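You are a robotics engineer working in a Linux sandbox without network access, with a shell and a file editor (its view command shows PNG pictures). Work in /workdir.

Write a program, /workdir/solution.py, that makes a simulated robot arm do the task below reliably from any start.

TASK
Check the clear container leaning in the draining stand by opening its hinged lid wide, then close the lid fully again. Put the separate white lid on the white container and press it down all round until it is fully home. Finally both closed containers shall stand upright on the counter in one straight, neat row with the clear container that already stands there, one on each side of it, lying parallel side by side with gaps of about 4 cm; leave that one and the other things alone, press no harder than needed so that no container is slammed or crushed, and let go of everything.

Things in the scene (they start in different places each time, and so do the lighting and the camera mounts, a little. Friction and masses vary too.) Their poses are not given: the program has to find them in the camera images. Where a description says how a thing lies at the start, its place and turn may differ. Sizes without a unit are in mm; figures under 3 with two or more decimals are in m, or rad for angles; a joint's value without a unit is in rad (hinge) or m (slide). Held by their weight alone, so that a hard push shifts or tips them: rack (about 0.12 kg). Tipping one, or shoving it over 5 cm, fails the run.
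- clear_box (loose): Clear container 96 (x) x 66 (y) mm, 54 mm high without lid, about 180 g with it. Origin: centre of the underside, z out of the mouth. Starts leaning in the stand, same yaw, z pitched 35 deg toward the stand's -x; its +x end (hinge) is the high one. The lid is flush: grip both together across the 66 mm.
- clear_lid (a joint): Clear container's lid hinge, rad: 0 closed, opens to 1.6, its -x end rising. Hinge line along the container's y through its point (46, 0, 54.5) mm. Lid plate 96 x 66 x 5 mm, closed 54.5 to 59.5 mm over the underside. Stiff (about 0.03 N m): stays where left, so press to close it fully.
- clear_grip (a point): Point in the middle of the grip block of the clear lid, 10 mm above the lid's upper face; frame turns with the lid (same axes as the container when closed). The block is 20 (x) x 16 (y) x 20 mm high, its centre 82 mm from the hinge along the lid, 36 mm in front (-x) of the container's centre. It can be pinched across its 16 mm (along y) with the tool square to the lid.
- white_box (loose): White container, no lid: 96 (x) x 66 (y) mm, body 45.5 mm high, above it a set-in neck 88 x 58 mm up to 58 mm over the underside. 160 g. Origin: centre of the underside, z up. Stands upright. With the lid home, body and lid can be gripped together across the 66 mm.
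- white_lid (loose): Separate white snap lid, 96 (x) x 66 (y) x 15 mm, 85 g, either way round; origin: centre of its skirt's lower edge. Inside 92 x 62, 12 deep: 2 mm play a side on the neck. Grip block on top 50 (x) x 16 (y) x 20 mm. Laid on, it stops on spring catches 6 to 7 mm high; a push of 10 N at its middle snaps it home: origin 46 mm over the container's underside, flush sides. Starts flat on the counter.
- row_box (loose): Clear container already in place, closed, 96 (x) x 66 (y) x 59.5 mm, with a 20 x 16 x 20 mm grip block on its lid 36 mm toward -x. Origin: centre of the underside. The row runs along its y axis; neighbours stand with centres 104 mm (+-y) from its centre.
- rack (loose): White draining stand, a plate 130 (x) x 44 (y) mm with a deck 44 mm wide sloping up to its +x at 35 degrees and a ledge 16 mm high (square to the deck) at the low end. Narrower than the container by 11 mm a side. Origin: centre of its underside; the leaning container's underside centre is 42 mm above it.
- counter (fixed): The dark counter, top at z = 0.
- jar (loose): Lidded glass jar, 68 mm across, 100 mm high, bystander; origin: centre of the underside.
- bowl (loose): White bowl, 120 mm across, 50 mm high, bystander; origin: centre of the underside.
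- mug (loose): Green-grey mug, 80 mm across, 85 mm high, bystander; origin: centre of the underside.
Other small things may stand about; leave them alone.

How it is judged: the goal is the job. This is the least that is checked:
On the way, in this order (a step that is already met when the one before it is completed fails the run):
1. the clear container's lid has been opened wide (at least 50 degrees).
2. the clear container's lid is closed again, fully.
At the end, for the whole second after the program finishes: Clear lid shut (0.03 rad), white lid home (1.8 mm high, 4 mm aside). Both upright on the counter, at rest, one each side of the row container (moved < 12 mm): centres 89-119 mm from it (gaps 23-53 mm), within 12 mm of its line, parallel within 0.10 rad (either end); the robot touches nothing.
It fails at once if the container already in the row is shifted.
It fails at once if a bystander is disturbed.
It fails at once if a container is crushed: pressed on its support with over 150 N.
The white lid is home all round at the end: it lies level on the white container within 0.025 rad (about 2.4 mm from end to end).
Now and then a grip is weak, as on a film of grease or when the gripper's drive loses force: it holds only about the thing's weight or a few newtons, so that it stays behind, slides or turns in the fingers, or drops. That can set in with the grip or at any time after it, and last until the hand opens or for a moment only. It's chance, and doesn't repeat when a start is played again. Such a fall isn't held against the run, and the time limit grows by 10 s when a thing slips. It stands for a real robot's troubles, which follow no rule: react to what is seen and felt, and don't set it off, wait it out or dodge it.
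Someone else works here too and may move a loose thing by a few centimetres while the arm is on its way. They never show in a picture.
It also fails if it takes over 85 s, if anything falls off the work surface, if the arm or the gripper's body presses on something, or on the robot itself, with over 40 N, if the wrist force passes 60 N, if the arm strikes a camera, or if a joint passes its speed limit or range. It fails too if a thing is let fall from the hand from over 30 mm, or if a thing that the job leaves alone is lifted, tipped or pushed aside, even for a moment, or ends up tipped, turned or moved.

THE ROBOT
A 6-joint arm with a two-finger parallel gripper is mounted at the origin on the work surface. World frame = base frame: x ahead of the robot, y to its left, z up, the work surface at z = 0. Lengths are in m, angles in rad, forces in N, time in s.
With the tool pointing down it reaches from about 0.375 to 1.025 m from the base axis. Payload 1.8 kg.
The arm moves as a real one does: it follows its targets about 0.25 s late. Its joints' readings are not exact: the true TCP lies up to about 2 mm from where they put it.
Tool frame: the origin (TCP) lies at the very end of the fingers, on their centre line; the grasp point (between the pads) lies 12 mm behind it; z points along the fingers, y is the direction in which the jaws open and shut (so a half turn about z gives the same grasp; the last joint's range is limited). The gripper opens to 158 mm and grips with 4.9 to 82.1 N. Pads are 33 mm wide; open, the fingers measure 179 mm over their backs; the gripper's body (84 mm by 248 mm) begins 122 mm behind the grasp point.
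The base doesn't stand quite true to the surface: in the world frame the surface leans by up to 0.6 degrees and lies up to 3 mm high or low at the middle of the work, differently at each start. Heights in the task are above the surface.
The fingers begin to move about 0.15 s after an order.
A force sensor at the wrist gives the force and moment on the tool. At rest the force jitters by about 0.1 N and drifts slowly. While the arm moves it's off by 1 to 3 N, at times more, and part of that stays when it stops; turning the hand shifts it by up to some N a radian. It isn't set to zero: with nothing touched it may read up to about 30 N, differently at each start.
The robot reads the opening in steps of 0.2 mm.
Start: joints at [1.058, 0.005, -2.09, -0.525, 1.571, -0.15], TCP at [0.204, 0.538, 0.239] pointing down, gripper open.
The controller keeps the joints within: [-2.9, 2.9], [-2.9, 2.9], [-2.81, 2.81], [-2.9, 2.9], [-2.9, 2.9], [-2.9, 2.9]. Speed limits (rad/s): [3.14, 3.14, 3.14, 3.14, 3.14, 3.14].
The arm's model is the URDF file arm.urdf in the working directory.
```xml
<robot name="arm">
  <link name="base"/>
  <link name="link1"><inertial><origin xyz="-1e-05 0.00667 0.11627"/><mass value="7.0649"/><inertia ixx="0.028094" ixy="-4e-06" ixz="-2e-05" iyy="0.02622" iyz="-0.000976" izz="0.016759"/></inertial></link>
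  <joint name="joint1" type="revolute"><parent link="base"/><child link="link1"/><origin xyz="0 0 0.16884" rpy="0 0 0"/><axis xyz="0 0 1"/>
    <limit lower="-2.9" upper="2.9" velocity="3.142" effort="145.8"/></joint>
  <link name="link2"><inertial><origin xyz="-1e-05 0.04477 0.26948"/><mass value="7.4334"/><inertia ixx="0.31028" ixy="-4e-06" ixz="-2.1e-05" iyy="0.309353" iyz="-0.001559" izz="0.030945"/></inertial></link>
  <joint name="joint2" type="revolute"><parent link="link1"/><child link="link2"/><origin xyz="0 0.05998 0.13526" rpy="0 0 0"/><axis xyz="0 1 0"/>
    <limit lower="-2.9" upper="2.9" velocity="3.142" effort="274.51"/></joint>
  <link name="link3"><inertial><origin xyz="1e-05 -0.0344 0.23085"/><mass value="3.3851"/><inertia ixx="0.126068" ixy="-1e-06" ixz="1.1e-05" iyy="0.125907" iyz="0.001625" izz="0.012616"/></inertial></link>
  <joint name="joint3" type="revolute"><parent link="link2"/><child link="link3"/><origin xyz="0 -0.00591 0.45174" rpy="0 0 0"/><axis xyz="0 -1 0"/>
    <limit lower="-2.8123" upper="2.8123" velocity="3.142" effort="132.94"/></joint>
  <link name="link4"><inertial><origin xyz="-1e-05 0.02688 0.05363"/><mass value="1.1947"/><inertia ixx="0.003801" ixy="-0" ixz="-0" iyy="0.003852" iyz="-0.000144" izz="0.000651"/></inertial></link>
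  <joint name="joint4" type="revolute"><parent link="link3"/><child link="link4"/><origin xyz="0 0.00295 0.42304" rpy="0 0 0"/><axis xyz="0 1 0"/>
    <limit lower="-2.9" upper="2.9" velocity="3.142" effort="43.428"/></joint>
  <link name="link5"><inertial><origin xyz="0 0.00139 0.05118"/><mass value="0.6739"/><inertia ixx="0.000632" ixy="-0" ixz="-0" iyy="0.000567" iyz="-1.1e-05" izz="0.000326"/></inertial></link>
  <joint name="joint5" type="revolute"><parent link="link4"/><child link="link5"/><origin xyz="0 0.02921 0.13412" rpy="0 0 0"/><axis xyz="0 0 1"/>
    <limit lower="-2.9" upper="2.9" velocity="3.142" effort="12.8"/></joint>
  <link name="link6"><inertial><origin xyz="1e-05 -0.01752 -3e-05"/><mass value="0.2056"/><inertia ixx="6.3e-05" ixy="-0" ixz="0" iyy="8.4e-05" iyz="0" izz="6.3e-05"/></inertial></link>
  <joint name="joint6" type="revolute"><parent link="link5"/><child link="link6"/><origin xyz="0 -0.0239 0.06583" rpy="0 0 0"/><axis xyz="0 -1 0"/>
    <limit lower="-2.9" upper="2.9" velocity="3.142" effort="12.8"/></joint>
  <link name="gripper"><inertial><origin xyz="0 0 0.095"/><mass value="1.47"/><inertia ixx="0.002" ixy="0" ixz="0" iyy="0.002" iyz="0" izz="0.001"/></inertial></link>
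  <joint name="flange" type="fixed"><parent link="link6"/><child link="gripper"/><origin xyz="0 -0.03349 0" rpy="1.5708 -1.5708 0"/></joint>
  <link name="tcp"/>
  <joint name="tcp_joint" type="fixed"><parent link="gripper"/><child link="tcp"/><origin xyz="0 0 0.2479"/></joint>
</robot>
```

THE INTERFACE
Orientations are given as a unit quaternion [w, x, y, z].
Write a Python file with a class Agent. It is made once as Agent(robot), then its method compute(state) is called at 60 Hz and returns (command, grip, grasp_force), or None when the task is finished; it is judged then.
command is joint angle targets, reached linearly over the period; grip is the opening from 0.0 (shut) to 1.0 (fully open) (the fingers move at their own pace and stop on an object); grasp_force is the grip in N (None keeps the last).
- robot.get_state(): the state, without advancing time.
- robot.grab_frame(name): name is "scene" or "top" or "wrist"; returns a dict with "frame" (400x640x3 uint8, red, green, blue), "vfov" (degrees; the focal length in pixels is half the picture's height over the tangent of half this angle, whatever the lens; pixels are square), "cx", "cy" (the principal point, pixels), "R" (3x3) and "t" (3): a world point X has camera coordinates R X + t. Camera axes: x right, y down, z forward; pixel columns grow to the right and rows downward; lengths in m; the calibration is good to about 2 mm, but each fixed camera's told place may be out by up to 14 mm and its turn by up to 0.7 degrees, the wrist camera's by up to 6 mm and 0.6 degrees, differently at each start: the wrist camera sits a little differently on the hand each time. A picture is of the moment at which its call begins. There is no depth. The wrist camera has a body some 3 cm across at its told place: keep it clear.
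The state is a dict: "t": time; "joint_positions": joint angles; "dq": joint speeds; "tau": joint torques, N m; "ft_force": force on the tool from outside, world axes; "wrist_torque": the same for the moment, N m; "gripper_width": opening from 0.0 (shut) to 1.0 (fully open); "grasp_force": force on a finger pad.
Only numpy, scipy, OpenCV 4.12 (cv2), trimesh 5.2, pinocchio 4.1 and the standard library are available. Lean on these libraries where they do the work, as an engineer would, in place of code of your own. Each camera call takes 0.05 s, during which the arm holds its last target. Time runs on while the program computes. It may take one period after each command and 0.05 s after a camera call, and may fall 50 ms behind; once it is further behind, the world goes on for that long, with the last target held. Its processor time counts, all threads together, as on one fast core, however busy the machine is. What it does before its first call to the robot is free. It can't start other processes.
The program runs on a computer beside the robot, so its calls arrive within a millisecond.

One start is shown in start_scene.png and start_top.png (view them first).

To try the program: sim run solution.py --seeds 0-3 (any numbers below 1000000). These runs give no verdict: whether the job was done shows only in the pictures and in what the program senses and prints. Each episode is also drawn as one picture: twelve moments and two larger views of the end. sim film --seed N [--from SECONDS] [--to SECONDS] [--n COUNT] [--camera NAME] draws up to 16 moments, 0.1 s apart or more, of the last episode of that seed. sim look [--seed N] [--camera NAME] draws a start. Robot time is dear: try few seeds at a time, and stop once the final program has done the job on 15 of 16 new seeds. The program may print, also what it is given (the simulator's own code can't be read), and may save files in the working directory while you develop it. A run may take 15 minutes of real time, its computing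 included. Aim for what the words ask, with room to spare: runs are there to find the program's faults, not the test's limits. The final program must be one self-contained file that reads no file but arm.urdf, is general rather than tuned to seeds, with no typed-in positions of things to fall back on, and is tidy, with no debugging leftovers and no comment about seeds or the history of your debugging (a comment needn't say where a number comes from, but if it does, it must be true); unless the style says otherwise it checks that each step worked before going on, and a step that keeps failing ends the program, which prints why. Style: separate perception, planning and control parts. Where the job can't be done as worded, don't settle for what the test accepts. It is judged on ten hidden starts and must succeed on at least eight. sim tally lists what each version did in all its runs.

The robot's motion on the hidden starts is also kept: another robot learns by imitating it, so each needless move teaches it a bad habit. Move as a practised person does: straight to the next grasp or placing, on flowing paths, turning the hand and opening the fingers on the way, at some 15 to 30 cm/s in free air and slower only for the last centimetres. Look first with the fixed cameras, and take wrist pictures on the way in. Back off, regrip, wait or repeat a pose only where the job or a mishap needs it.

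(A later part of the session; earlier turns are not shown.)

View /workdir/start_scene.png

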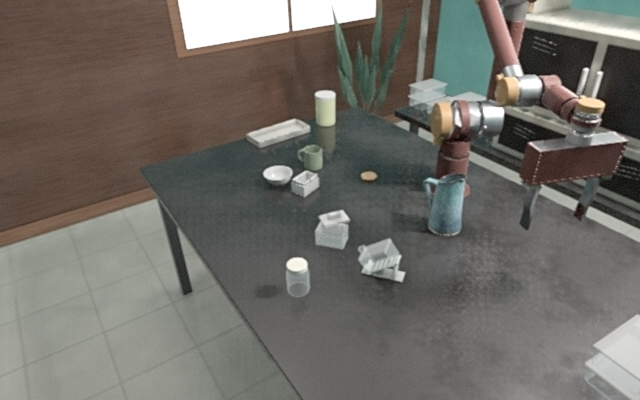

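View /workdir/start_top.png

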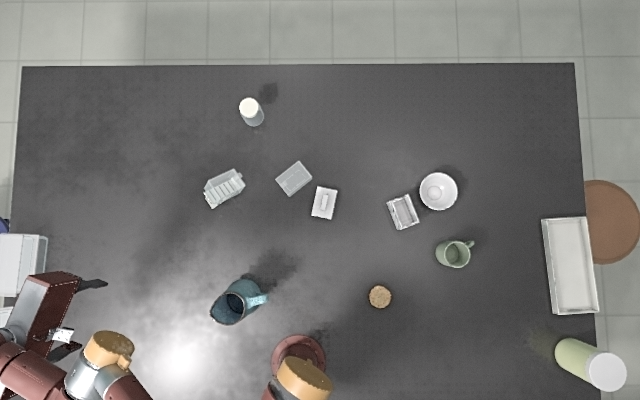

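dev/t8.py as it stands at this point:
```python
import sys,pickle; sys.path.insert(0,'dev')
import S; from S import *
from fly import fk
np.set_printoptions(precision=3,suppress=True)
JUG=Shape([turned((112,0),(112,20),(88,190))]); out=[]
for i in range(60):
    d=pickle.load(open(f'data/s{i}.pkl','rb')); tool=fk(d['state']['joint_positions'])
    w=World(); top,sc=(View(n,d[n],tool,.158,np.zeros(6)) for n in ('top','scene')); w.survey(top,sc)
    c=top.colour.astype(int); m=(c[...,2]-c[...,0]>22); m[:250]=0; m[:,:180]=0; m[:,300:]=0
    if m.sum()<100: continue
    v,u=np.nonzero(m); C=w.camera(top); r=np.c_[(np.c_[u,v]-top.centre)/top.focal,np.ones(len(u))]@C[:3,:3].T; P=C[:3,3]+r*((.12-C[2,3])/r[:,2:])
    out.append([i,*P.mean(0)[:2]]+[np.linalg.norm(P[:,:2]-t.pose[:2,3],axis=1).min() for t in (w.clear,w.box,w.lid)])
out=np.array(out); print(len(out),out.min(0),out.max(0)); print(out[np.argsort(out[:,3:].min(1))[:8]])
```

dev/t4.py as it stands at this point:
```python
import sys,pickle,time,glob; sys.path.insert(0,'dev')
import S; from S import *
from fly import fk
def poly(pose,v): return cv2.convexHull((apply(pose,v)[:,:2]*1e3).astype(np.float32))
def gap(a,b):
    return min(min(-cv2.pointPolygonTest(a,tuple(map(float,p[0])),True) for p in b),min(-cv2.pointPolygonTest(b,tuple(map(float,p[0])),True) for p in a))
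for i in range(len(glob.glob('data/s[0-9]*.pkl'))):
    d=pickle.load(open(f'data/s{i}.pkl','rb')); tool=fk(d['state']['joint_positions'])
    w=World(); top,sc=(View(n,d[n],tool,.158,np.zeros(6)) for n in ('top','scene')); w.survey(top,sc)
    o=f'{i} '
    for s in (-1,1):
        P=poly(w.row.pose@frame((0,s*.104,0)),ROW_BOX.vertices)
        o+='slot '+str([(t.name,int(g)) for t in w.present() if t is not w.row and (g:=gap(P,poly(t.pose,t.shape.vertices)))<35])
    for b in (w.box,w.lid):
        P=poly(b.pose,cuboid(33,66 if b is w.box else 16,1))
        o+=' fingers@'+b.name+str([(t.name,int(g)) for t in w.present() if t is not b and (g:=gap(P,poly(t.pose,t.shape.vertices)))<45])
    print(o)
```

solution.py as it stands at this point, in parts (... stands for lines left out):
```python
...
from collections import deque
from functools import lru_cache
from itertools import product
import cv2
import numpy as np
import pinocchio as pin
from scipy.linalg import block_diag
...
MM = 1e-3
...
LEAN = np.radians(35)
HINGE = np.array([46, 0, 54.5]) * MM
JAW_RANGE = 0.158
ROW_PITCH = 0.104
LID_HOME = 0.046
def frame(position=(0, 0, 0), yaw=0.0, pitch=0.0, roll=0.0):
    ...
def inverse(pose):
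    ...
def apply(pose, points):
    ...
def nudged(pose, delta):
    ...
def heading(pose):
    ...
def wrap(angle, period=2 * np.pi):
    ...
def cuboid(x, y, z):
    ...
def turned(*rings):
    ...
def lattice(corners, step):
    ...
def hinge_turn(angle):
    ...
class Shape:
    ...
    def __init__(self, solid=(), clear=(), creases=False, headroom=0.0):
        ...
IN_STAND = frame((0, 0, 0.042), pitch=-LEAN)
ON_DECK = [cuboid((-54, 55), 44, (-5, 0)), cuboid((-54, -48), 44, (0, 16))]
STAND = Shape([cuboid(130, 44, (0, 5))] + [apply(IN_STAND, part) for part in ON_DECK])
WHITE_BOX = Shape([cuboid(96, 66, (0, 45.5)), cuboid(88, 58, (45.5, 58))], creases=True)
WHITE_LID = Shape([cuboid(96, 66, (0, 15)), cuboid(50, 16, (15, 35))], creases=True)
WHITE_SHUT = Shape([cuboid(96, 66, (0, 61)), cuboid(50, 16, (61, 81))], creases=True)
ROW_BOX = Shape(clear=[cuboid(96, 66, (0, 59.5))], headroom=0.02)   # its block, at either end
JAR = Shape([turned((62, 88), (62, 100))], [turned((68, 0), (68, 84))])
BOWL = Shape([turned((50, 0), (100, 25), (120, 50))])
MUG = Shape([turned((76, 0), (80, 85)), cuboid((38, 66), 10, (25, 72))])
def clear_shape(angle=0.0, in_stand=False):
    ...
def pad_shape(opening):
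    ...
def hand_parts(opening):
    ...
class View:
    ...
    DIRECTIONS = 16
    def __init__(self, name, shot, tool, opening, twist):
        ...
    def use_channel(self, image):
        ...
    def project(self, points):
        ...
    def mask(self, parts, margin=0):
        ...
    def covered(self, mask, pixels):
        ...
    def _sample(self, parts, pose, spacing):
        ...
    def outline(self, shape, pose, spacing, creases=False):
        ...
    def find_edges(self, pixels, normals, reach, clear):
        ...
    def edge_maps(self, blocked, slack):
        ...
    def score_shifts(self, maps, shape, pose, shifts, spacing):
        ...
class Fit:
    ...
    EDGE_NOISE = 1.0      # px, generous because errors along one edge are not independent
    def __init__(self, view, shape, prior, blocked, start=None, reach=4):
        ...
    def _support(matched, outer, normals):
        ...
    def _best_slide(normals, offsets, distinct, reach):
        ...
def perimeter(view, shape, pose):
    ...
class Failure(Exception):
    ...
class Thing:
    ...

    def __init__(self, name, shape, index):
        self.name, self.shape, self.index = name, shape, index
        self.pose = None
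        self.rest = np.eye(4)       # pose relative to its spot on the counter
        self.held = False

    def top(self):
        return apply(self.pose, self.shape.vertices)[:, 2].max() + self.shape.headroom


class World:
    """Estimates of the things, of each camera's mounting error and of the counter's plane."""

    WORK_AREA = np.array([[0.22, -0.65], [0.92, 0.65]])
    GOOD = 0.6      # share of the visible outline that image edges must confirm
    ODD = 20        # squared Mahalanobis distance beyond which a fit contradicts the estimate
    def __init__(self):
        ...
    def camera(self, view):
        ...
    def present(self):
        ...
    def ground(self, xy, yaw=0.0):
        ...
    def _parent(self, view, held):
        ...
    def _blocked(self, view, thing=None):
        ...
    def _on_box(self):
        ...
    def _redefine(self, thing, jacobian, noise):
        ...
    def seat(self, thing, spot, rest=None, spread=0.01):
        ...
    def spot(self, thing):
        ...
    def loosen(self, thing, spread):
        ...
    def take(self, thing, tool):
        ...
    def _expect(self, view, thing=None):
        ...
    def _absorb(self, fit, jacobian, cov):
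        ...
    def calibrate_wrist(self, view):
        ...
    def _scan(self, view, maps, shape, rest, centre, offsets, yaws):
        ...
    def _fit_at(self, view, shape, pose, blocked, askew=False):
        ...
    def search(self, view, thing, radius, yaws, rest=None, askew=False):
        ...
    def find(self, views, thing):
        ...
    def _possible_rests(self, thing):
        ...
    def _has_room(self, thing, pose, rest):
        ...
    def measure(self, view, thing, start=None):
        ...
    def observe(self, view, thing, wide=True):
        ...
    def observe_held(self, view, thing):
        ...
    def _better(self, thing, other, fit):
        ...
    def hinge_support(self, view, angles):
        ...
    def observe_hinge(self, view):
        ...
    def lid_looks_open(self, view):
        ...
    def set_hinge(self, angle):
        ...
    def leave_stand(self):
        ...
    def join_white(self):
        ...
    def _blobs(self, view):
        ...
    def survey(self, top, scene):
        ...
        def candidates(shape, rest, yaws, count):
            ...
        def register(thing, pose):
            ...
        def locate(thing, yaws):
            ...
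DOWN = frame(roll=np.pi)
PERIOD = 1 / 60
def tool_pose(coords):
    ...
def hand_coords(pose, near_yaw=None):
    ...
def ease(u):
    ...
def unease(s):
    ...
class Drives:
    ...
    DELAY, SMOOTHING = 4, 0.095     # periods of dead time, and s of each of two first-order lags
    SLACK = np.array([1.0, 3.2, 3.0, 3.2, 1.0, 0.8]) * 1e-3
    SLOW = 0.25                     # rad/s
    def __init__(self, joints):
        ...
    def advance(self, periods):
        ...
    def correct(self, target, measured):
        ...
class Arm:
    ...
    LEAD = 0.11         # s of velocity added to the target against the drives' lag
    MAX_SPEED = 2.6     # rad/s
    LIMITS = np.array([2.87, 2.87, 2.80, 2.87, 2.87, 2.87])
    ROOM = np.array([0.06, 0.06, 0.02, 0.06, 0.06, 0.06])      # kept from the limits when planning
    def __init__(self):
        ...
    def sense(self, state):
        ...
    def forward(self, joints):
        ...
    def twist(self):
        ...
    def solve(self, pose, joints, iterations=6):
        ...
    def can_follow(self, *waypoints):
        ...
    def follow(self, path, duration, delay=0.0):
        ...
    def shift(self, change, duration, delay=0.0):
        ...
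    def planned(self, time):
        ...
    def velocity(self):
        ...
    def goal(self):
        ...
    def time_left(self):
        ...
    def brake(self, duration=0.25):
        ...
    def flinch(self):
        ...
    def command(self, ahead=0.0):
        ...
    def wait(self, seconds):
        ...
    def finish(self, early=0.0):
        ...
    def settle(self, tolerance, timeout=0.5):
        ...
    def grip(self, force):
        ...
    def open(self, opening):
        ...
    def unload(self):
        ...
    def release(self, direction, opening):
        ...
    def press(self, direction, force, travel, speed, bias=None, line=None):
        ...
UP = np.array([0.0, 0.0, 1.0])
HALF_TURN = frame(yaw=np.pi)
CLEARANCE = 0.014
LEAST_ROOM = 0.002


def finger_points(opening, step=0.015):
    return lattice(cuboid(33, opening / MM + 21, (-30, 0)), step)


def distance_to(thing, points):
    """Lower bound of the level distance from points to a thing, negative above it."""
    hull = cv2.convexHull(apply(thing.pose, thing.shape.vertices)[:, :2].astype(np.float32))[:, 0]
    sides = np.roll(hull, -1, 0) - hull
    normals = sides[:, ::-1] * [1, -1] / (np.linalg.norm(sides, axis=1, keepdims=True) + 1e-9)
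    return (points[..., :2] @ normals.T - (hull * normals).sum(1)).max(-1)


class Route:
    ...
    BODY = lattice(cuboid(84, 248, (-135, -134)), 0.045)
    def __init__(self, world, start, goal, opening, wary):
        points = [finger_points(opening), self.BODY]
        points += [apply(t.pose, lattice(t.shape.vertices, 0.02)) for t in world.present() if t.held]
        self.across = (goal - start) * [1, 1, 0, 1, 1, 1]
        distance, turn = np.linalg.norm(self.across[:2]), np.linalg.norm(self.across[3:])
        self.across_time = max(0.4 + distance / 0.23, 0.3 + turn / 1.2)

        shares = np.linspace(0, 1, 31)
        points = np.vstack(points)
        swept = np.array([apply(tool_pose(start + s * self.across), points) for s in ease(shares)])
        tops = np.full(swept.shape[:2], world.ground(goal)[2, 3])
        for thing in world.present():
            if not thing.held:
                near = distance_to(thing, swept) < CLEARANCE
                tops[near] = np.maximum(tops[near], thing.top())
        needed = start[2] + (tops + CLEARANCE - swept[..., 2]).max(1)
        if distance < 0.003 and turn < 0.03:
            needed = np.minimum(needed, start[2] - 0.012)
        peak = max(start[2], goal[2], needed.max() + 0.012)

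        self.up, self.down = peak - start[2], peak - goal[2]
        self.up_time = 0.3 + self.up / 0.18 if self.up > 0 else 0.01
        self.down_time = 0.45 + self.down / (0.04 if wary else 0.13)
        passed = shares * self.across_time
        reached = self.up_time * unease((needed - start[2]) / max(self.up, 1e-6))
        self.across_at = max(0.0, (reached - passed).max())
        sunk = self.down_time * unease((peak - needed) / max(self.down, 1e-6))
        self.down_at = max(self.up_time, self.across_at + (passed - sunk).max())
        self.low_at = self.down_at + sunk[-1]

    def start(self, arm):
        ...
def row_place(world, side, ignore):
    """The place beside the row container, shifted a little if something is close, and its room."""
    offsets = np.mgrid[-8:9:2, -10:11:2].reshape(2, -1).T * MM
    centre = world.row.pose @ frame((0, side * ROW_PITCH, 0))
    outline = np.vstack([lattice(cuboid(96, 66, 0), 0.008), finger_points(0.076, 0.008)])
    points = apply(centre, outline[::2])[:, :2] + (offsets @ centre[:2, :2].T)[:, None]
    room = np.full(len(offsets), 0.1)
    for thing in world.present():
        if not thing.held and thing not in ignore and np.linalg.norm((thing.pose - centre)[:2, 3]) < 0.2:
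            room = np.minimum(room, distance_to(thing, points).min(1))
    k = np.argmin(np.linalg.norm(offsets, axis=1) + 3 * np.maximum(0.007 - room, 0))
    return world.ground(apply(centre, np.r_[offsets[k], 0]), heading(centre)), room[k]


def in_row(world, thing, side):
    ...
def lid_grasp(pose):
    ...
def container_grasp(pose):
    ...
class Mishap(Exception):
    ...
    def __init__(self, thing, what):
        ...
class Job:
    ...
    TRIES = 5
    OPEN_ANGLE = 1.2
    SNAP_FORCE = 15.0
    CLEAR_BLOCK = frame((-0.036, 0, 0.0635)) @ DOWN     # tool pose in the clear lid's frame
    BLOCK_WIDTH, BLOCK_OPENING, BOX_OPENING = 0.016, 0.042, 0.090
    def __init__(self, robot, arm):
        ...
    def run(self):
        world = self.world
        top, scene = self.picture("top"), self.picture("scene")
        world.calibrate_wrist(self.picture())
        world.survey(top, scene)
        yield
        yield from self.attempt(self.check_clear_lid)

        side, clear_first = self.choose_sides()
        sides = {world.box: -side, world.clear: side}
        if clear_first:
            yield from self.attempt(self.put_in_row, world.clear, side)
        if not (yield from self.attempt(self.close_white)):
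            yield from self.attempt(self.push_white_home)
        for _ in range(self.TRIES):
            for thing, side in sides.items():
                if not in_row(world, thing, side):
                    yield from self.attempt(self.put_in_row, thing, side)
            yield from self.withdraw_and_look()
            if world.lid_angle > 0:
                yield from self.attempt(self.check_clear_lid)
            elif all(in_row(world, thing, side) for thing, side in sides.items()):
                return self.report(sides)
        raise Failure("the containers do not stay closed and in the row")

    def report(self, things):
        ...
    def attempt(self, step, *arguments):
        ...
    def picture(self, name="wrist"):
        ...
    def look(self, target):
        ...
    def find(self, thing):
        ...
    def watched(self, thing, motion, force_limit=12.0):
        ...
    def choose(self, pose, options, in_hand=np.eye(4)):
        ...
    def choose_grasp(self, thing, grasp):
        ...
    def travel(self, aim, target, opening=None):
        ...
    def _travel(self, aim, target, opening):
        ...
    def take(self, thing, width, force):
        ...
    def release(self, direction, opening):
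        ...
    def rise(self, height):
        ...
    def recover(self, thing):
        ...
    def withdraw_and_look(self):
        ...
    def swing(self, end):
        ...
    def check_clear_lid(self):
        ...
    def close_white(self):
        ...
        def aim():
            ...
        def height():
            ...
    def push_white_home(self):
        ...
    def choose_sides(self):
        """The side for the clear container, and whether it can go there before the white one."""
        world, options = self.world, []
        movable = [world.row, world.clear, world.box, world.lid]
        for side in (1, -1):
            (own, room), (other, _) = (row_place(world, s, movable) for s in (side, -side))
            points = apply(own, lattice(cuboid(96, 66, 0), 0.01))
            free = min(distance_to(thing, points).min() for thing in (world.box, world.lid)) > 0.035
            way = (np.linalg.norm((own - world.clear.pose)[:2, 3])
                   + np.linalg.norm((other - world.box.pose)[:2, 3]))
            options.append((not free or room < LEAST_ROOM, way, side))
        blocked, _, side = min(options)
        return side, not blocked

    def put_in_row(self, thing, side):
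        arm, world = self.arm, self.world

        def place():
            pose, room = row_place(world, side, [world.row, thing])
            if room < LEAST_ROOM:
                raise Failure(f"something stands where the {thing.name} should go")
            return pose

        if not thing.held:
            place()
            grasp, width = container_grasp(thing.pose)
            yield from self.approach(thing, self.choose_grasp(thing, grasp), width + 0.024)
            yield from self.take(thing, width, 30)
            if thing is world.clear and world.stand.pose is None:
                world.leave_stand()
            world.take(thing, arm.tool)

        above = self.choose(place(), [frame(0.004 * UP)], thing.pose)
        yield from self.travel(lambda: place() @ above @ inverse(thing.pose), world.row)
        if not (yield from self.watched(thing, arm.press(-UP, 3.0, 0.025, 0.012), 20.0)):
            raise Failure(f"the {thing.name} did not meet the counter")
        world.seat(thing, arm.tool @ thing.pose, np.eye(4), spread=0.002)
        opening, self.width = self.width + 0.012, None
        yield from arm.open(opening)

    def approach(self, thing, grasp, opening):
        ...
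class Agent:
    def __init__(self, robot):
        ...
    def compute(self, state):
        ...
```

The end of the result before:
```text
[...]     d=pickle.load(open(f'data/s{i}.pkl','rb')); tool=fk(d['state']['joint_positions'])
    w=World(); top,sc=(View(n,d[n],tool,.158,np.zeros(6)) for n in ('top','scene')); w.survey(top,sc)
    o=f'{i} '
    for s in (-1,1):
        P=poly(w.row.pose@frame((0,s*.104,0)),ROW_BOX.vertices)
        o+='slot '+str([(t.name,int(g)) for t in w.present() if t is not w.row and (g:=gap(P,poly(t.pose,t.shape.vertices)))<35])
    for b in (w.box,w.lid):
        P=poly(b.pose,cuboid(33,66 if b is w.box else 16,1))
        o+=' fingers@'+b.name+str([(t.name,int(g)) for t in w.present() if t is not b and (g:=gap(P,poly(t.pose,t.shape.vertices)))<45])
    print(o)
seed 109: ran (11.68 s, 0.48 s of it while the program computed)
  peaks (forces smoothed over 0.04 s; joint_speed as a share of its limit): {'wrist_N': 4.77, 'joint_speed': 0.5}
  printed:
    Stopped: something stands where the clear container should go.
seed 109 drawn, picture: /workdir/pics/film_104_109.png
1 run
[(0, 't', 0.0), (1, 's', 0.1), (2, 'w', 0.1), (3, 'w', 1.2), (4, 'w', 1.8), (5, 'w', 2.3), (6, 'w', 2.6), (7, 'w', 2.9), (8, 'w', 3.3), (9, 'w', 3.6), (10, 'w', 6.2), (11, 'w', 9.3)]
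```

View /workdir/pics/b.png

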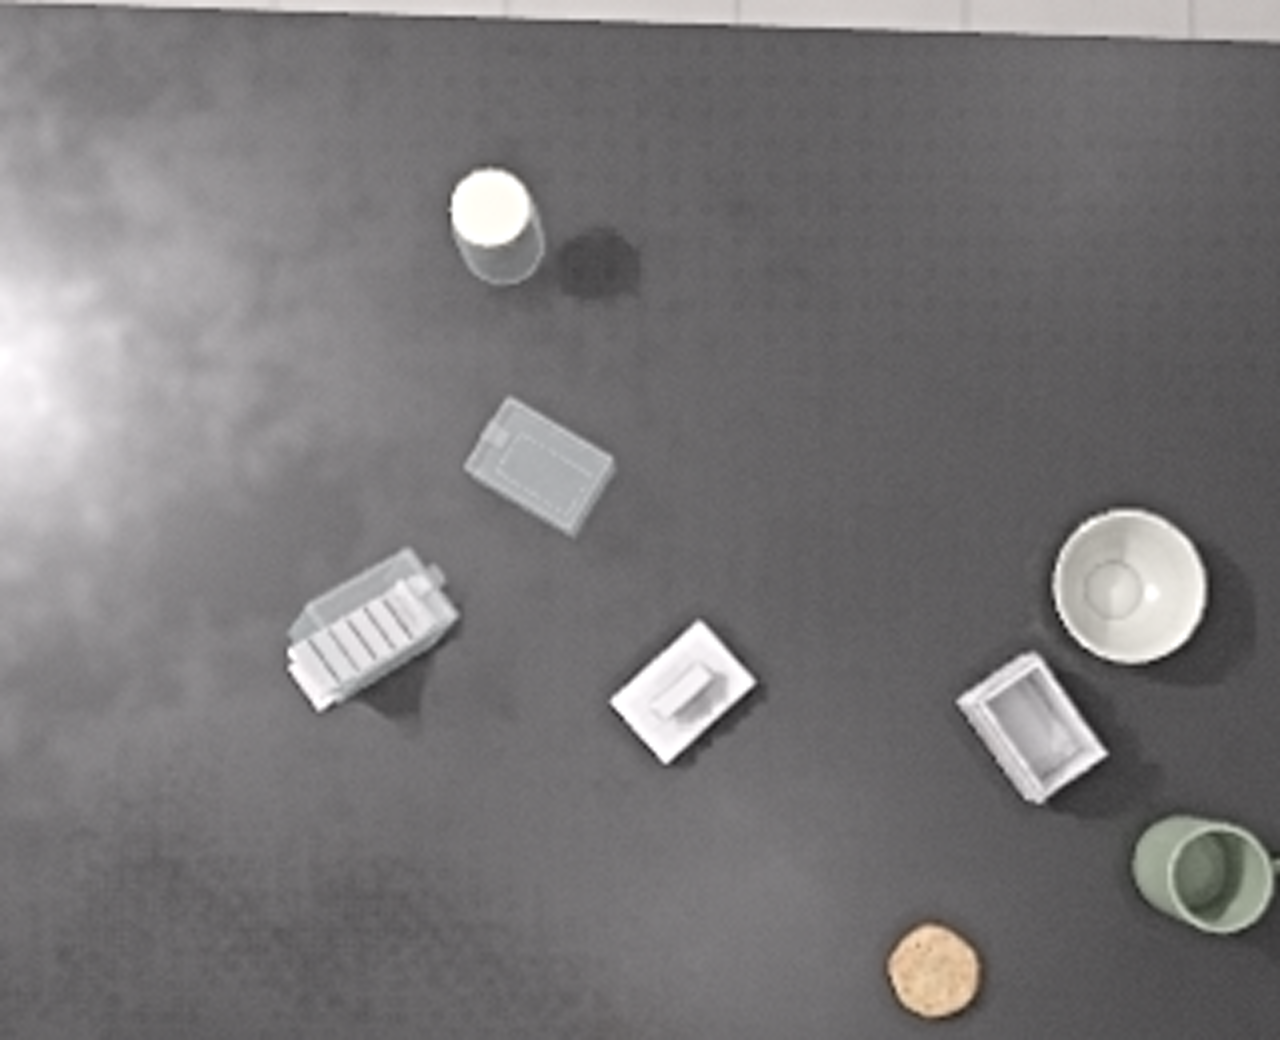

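```bash
cd /workdir && cat > dev/t8.py <<'P'
import sys; sys.argv=['',sys.argv[1],'none']; exec(open('dev/rep.py').read())
w=world(L['pics'][-1]); 
for k in (2,-1):
  w=world(L['pics'][k]); w.leave_stand()
  print('stand in row frame',apply(inverse(w.row.pose)@w.stand.pose,cuboid(130,44,0))[::2,:2]*1e3)
  for s in (1,-1):
    pose,room=row_place(w,s,[w.row,w.clear]); print(s,(inverse(w.row.pose)@pose)[:2,3]*1e3,room*1e3)
print(apply(IN_STAND,np.vstack(ON_DECK))[:,[0,2]]*1e3)
P
python3 dev/t8.py 109; python3 dev/t4.py | grep -E "clear|jar|bowl|mug" | grep "slot \[(" | cut -c1-140
```

```text
stand in row frame [[ 43.1 119.2]
 [  2.6 136.3]
 [ 93.5 239.1]
 [ 53.  256.1]]
1 [-6. 94.] -4.7547109217799255
-1 [   0. -104.] 45.80375867384107
stand in row frame [[ 43.2 121.1]
 [  2.7 138.1]
 [ 93.6 240.9]
 [ 53.  258. ]]
1 [-6. 96.] -4.706486413959876
-1 [   0. -104.] 45.906870005329445
[[-41.4   6.9]
 [-44.2  11. ]
 [-41.4   6.9]
 [-44.2  11. ]
 [ 47.9  69.5]
 [ 45.1  73.5]
 [ 47.9  69.5]
 [ 45.1  73.5]
 [-44.2  11. ]
 [-53.4  24.1]
 [-44.2  11. ]
 [-53.4  24.1]
 [-39.3  14.5]
 [-48.5  27.6]
 [-39.3  14.5]
 [-48.5  27.6]]
3 slot [('clear container', 22)]slot [('white lid', -13)] fingers@white container[] fingers@white lid[]
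4 slot []slot [('jar', 21)] fingers@white container[] fingers@white lid[]
8 slot [('jar', 27)]slot [('white container', 15)] fingers@white container[] fingers@white lid[]
13 slot [('jar', 31)]slot [] fingers@white container[] fingers@white lid[]
15 slot []slot [('jar', 3)] fingers@white container[] fingers@white lid[]
17 slot []slot [('bowl', 18)] fingers@white container[] fingers@white lid[]
20 slot [('jar', 15)]slot [] fingers@white container[] fingers@white lid[]
31 slot [('clear container', 25)]slot [('white container', 24)] fingers@white container[] fingers@white lid[]
35 slot [('jar', 32)]slot [] fingers@white container[] fingers@white lid[]
36 slot [('jar', 33)]slot [] fingers@white container[] fingers@white lid[]
38 slot []slot [('clear container', 20)] fingers@white container[] fingers@white lid[]
46 slot [('bowl', 10)]slot [('white lid', -32)] fingers@white container[] fingers@white lid[]
47 slot [('jar', -12)]slot [('white lid', -27)] fingers@white container[] fingers@white lid[]
49 slot []slot [('white lid', -31)] fingers@white container[('mug', 39)] fingers@white lid[]
53 slot [('jar', -28)]slot [('white container', 19)] fingers@white container[] fingers@white lid[]
```

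```bash
cd /workdir && python3 - <<'P'
p=open('dev/p2.py').read()
p=p.replace('''    def top(self):
        return apply(self.pose, self.shape.vertices)[:, 2].max() + self.shape.headroom
''','''    def vertices(self):
        return apply(self.pose, self.shape.vertices)

    def top(self):
        return self.vertices()[:, 2].max() + self.shape.headroom
''')
open('dev/p2.py','w').write(p)
q=open('dev/p3.py').read()
q=q.replace('''def distance_to(thing, points):
    """Lower bound of the level distance from points to a thing, negative above it."""
    hull = cv2.convexHull(apply(thing.pose, thing.shape.vertices)[:, :2].astype(np.float32))[:, 0]
''','''def distance_to(vertices, points):
    """Lower bound of the level distance from points to the hull of some vertices, negative above it."""
    hull = cv2.convexHull(vertices[:, :2].astype(np.float32))[:, 0]
''')
q=q.replace("near = distance_to(thing, swept) < CLEARANCE","near = distance_to(thing.vertices(), swept) < CLEARANCE")
q=q.replace('''    room = np.full(len(offsets), 0.1)
    for thing in world.present():
        if not thing.held and thing not in ignore and np.linalg.norm((thing.pose - centre)[:2, 3]) < 0.2:
            room = np.minimum(room, distance_to(thing, points).min(1))
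''','''    others = [thing.vertices() for thing in world.present() if not thing.held and thing not in ignore]
    if world.stand.pose is None:
        others.append(apply(world.spot(world.clear), STAND.vertices))
    room = np.full(len(offsets), 0.1)
    for vertices in others:
        if np.linalg.norm(vertices.mean(0)[:2] - centre[:2, 3]) < 0.2:
            room = np.minimum(room, distance_to(vertices, points).min(1))
''')
q=q.replace("free = min(distance_to(thing, points).min() for thing in (world.box, world.lid)) > 0.035","free = all(distance_to(t.vertices(), points).min() > 0.035 for t in (world.box, world.lid))")
q=q.replace('''            for thing, side in sides.items():
                if not in_row(world, thing, side):
                    yield from self.attempt(self.put_in_row, thing, side)
''','''            for thing in sorted(sides, key=lambda t: not self.place_is_free(t, sides[t])):
                if not in_row(world, thing, sides[thing]):
                    yield from self.attempt(self.put_in_row, thing, sides[thing])
''')
q=q.replace('''    def put_in_row(self, thing, side):
        arm, world = self.arm, self.world

        def place():
            pose, room = row_place(world, side, [world.row, thing])
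            if room < LEAST_ROOM:
                raise Failure(f"something stands where the {thing.name} should go")
            return pose
''','''    def place_is_free(self, thing, side):
        return row_place(self.world, side, [self.world.row, thing])[1] >= LEAST_ROOM

    def put_in_row(self, thing, side):
        arm, world = self.arm, self.world

        def place():
            pose, room = row_place(world, side, [world.row, thing])
            if room < LEAST_ROOM:
                raise Failure(f"a thing that is to be left alone stands where the {thing.name} should go")
            return pose
''')
open('dev/p3.py','w').write(q)
P
cat dev/p1.py dev/p2.py dev/p3.py > solution.py; awk 'length>110' solution.py; grep -n distance_to solution.py; sim run solution.py --seeds 109-113
```

```text
1046:def distance_to(vertices, points):
1072:                near = distance_to(thing.vertices(), swept) < CLEARANCE
1107:            room = np.minimum(room, distance_to(vertices, points).min(1))
1471:            free = all(distance_to(t.vertices(), points).min() > 0.035 for t in (world.box, world.lid))
seed 109: ran (23.25 s, 0.43 s of it while the program computed)
  peaks (forces smoothed over 0.04 s; joint_speed as a share of its limit): {'wrist_N': 15.05, 'joint_speed': 0.5}
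  printed:
    The white lid snapped from 49.0 to 43.4 mm.
    Stopped: a thing that is to be left alone stands where the white container should go.
seed 110: ran (26.93 s, 0.52 s of it while the program computed)
  peaks (forces smoothed over 0.04 s; joint_speed as a share of its limit): {'wrist_N': 16.85, 'joint_speed': 0.64}
  printed:
    The white lid snapped from 50.8 to 45.0 mm.
    The white container stands in the row: gap 37 mm, 0 mm off line, turned 0.00 rad.
    The clear container stands in the row: gap 39 mm, 1 mm off line, turned 0.00 rad.
seed 111: ran (27.67 s, 0.55 s of it while the program computed)
  peaks (forces smoothed over 0.04 s; joint_speed as a share of its limit): {'wrist_N': 18.99, 'joint_speed': 0.46}
  printed:
    The white lid snapped from 51.5 to 45.9 mm.
    The white container stands in the row: gap 36 mm, 1 mm off line, turned 0.00 rad.
    The clear container stands in the row: gap 39 mm, 1 mm off line, turned 0.00 rad.
seed 112: ran (27.12 s, 0.53 s of it while the program computed)
  peaks (forces smoothed over 0.04 s; joint_speed as a share of its limit): {'wrist_N': 18.35, 'joint_speed': 0.5}
  printed:
    The white lid snapped from 51.5 to 45.8 mm.
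    The white container stands in the row: gap 38 mm, 0 mm off line, turned 0.00 rad.
    The clear container stands in the row: gap 37 mm, 3 mm off line, turned 0.00 rad.
seed 113: ran (27.95 s, 0.52 s of it while the program computed)
  peaks (forces smoothed over 0.04 s; joint_speed as a share of its limit): {'wrist_N': 18.64, 'joint_speed': 0.36}
  printed:
    The white lid snapped from 50.9 to 45.4 mm.
    The white container stands in the row: gap 37 mm, 1 mm off line, turned 0.00 rad.
    The clear container stands in the row: gap 39 mm, 0 mm off line, turned 0.00 rad.
seed 109 drawn, picture: /workdir/pics/film_109_109.png
seed 110 drawn, picture: /workdir/pics/film_109_110.png
seed 111 drawn, picture: /workdir/pics/film_109_111.png
seed 112 drawn, picture: /workdir/pics/film_109_112.png
seed 113 drawn, picture: /workdir/pics/film_109_113.png
5 run
```

```bash
cd /workdir && sim run solution.py --seeds 114-119 | grep -v drawn
```

```text
seed 114: ran (28.57 s, 0.52 s of it while the program computed)
  peaks (forces smoothed over 0.04 s; joint_speed as a share of its limit): {'wrist_N': 15.83, 'joint_speed': 0.57}
  printed:
    The white lid snapped from 48.8 to 43.2 mm.
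    The white container stands in the row: gap 40 mm, 0 mm off line, turned 0.00 rad.
    The clear container stands in the row: gap 35 mm, 1 mm off line, turned 0.00 rad.
seed 115: ran (27.87 s, 0.42 s of it while the program computed)
  peaks (forces smoothed over 0.04 s; joint_speed as a share of its limit): {'wrist_N': 16.34, 'joint_speed': 0.51}
  printed:
    The white lid snapped from 51.2 to 45.5 mm.
    The white container stands in the row: gap 36 mm, 0 mm off line, turned 0.00 rad.
    The clear container stands in the row: gap 39 mm, 2 mm off line, turned 0.00 rad.
seed 116: ran (33.66 s, 0.39 s of it while the program computed)
  peaks (forces smoothed over 0.04 s; joint_speed as a share of its limit): {'wrist_N': 20.76, 'joint_speed': 0.63}
  printed:
    18.6 s: the white lid slipped out of the fingers
    The white lid snapped from 49.4 to 43.8 mm.
    The white container stands in the row: gap 38 mm, 3 mm off line, turned 0.00 rad.
    The clear container stands in the row: gap 39 mm, 1 mm off line, turned 0.00 rad.
seed 117: ran (27.33 s, 0.52 s of it while the program computed)
  peaks (forces smoothed over 0.04 s; joint_speed as a share of its limit): {'wrist_N': 16.4, 'joint_speed': 0.46}; upsets: ['white_box was moved 29 mm at 16.0 s']
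  printed:
    The white lid snapped from 50.6 to 45.1 mm.
    The white container stands in the row: gap 37 mm, 1 mm off line, turned 0.00 rad.
    The clear container stands in the row: gap 38 mm, 3 mm off line, turned 0.00 rad.
seed 118: ran (32.82 s, 0.53 s of it while the program computed)
  peaks (forces smoothed over 0.04 s; joint_speed as a share of its limit): {'wrist_N': 23.59, 'joint_speed': 0.44}; upsets: ['white_box was moved 15 mm at 4.5 s']
  printed:
    The white container stands in the row: gap 36 mm, 1 mm off line, turned 0.00 rad.
    The clear container stands in the row: gap 39 mm, 1 mm off line, turned 0.00 rad.
seed 119: ran (28.22 s, 0.55 s of it while the program computed)
  peaks (forces smoothed over 0.04 s; joint_speed as a share of its limit): {'wrist_N': 18.07, 'joint_speed': 0.45}; upsets: ['white_box was moved 27 mm at 12.8 s']
  printed:
    The white lid snapped from 50.4 to 44.8 mm.
    The white container stands in the row: gap 40 mm, 2 mm off line, turned 0.00 rad.
    The clear container stands in the row: gap 36 mm, 3 mm off line, turned 0.00 rad.
6 run
```

```bash
cd /workdir && sim run solution.py --seeds 120-125 | grep -v drawn; ls -t pics/film_* | head -17
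```

```text
seed 120: ran (30.82 s, 0.53 s of it while the program computed)
  peaks (forces smoothed over 0.04 s; joint_speed as a share of its limit): {'wrist_N': 17.76, 'joint_speed': 0.54}
  printed:
    9.3 s: the clear container did not open wide
    The white lid snapped from 50.9 to 45.2 mm.
    Stopped: a thing that is to be left alone stands where the clear container should go.
seed 121: ran (27.97 s, 0.52 s of it while the program computed)
  peaks (forces smoothed over 0.04 s; joint_speed as a share of its limit): {'wrist_N': 17.96, 'joint_speed': 0.62}; upsets: ['white_box was moved 15 mm at 18.0 s']
  printed:
    The white lid snapped from 51.3 to 45.7 mm.
    The white container stands in the row: gap 39 mm, 1 mm off line, turned 0.00 rad.
    The clear container stands in the row: gap 37 mm, 2 mm off line, turned 0.00 rad.
seed 122: ran (28.1 s, 0.48 s of it while the program computed)
  peaks (forces smoothed over 0.04 s; joint_speed as a share of its limit): {'wrist_N': 17.36, 'joint_speed': 0.59}; upsets: ['white_box was moved 25 mm at 17.9 s']
  printed:
    The white lid snapped from 51.3 to 45.5 mm.
    The white container stands in the row: gap 38 mm, 1 mm off line, turned 0.00 rad.
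    The clear container stands in the row: gap 38 mm, 1 mm off line, turned 0.00 rad.
seed 123: ran (28.6 s, 0.5 s of it while the program computed)
  peaks (forces smoothed over 0.04 s; joint_speed as a share of its limit): {'wrist_N': 18.87, 'joint_speed': 0.53}; upsets: ['white_box was moved 18 mm at 3.7 s']
  printed:
    The white lid snapped from 51.0 to 45.3 mm.
    The white container stands in the row: gap 37 mm, 0 mm off line, turned 0.00 rad.
    The clear container stands in the row: gap 39 mm, 0 mm off line, turned 0.00 rad.
seed 124: ran (29.24 s, 0.53 s of it while the program computed)
  peaks (forces smoothed over 0.04 s; joint_speed as a share of its limit): {'wrist_N': 17.45, 'joint_speed': 0.51}
  printed:
    The white lid snapped from 51.4 to 45.6 mm.
    The white container stands in the row: gap 36 mm, 1 mm off line, turned 0.00 rad.
    The clear container stands in the row: gap 39 mm, 0 mm off line, turned 0.00 rad.
seed 125: ran (28.4 s, 0.42 s of it while the program computed)
  peaks (forces smoothed over 0.04 s; joint_speed as a share of its limit): {'wrist_N': 19.0, 'joint_speed': 0.45}; upsets: ['white_box was moved 32 mm at 16.5 s']
  printed:
    The white lid snapped from 50.8 to 45.1 mm.
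    The white container stands in the row: gap 37 mm, 1 mm off line, turned 0.00 rad.
    The clear container stands in the row: gap 39 mm, 1 mm off line, turned 0.00 rad.
6 run
pics/film_121_125.png
pics/film_121_124.png
pics/film_121_123.png
pics/film_121_122.png
pics/film_121_121.png
pics/film_121_120.png
pics/film_115_119.png
pics/film_115_118.png
pics/film_115_117.png
pics/film_115_116.png
pics/film_115_115.png
pics/film_115_114.png
pics/film_109_113.png
pics/film_109_112.png
pics/film_109_111.png
pics/film_109_110.png
pics/film_109_109.png
```

```bash
cd /workdir && python3 - <<'P'
import cv2,glob,numpy as np
ims=[]
for s in range(110,126):
    im=cv2.imread(glob.glob(f'pics/film_*_{s}.png')[0]); a=im[760:1060,:600].copy(); cv2.putText(a,str(s),(5,25),0,.9,(0,255,255),2); ims.append(cv2.resize(a,(480,240),interpolation=cv2.INTER_AREA))
cv2.imwrite('pics/a.png',np.vstack([np.hstack(ims[k:k+4]) for k in range(0,16,4)]))
P
sim look --seed 120 --camera top; sim film --seed 120 --from 3 --to 17 --n 16 --camera wrist; sim tally | tail -5
```

View /workdir/pics/a.png

View /workdir/pics/film_121_120.png

```text
picture: /workdir/pics/look_3.png
picture: /workdir/pics/part_2_120.png
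version 15, dev/run.py: 1 runs, on seeds 20; peak wrist force 19 N, highest fall 67 mm, largest shift of a thing to be left alone 0 mm
version 16, dev/run.py: 1 runs, on seeds 18; peak wrist force 5 N, highest fall 13 mm, largest shift of a thing to be left alone 0 mm
version 17, solution.py: 10 runs, on seeds 100-109; peak wrist force 19 N, highest fall 0 mm, largest shift of a thing to be left alone 0 mm
version 18, dev/run.py: 1 runs, on seeds 109; peak wrist force 5 N, highest fall 0 mm, largest shift of a thing to be left alone 0 mm
version 19, solution.py as it stands: 17 runs, on seeds 109-125; peak wrist force 24 N, highest fall 0 mm, largest shift of a thing to be left alone 0 mm
```

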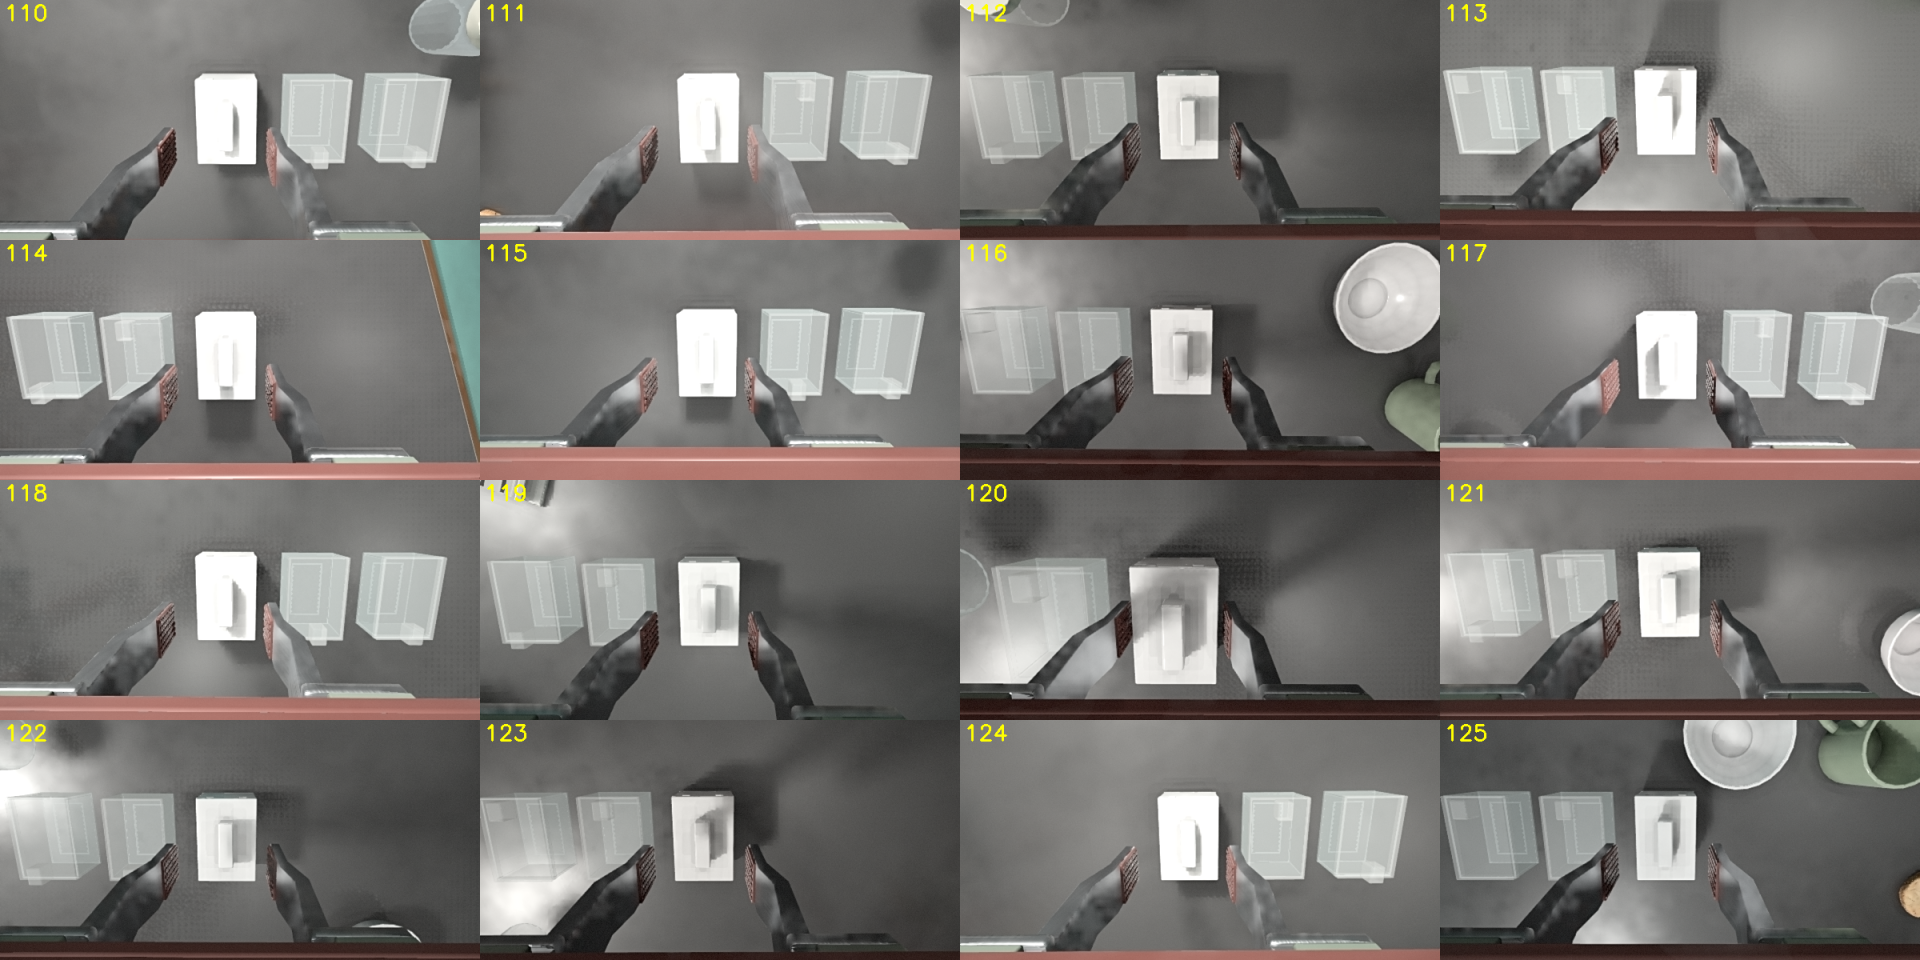

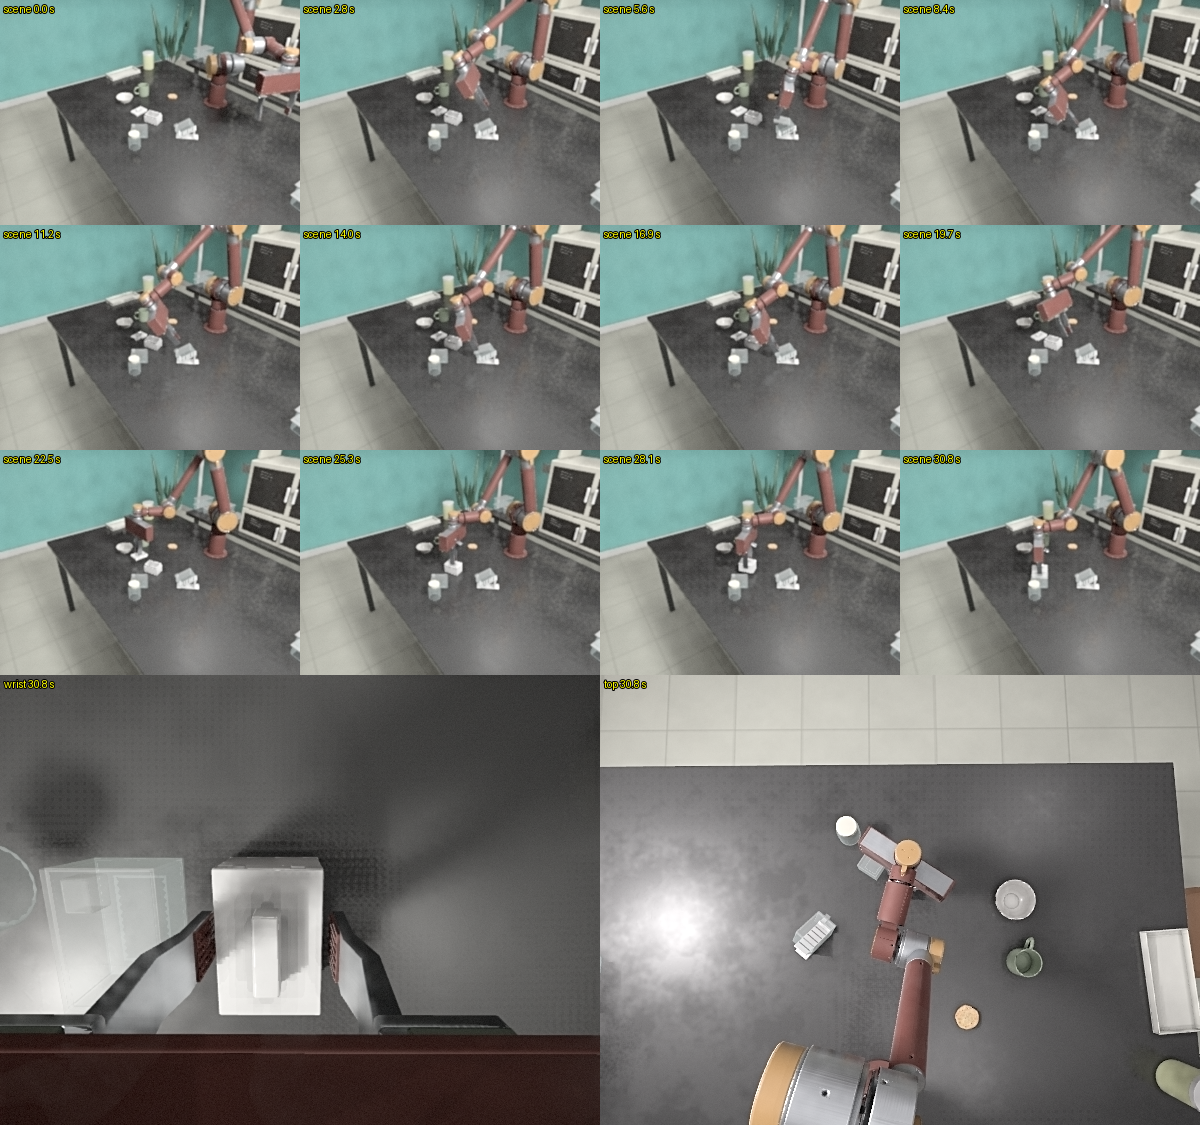

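View /workdir/pics/part_2_120.png

```bash
cd /workdir && grep -n -i -E "seed|debug|todo|dbg|open\(\"|pickle" solution.py; sed -n 1,20p solution.py; cat dev/p1.py dev/p2.py dev/p3.py | cmp - solution.py && echo same
```

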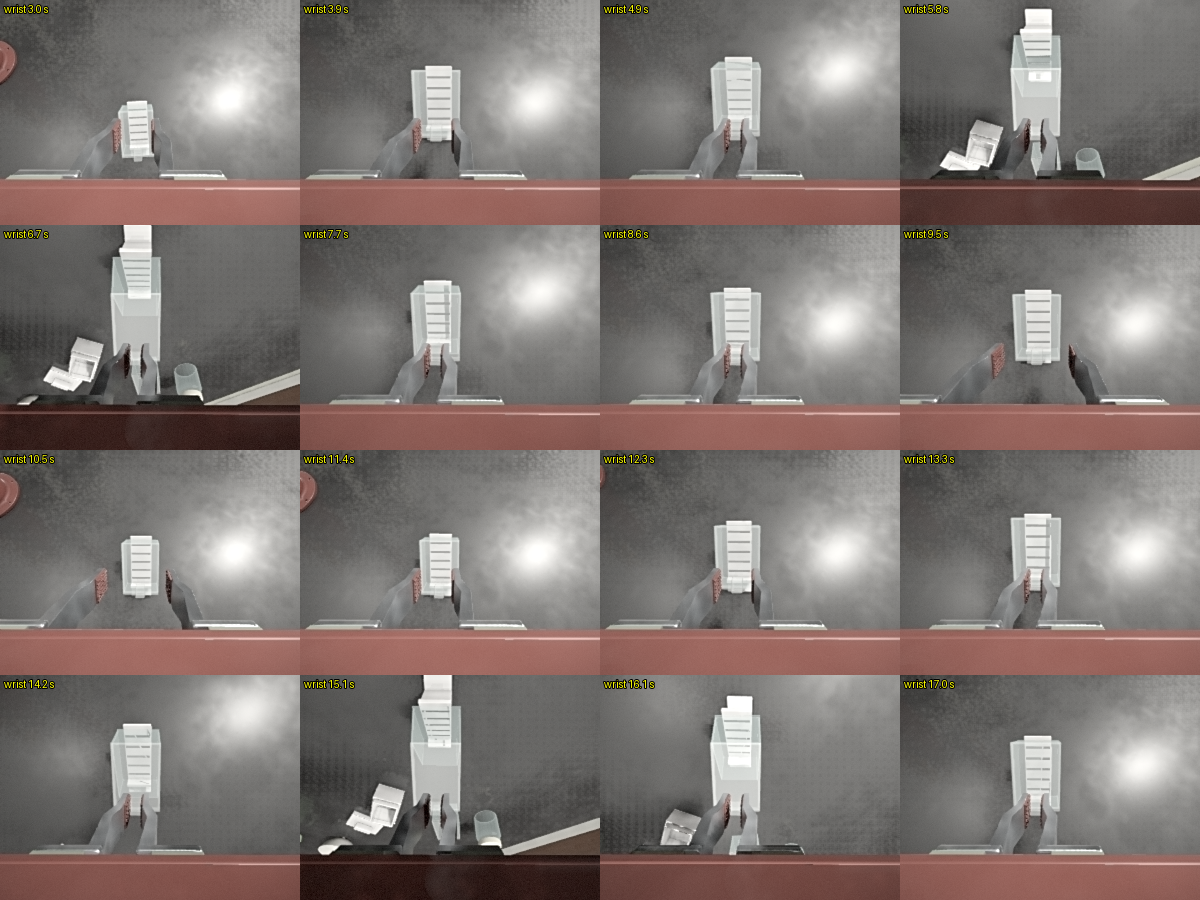

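```text
"""Check the clear container, close the white one and stand both in the row.

Perception  Shapes are unions of convex solids whose outlines are fitted to image edges.
            One Kalman filter holds the poses, the cameras' mounting errors and the counter.
Control     The hand follows a sum of overlapping smooth strokes, so that goals can be
            corrected in flight.
Planning    Geometry of grasps, paths and places, and the sequence of checked steps.
"""
from collections import deque
from functools import lru_cache
from itertools import product

import cv2
import numpy as np
import pinocchio as pin
from scipy.linalg import block_diag

cv2.setNumThreads(1)

MM = 1e-3
same
```

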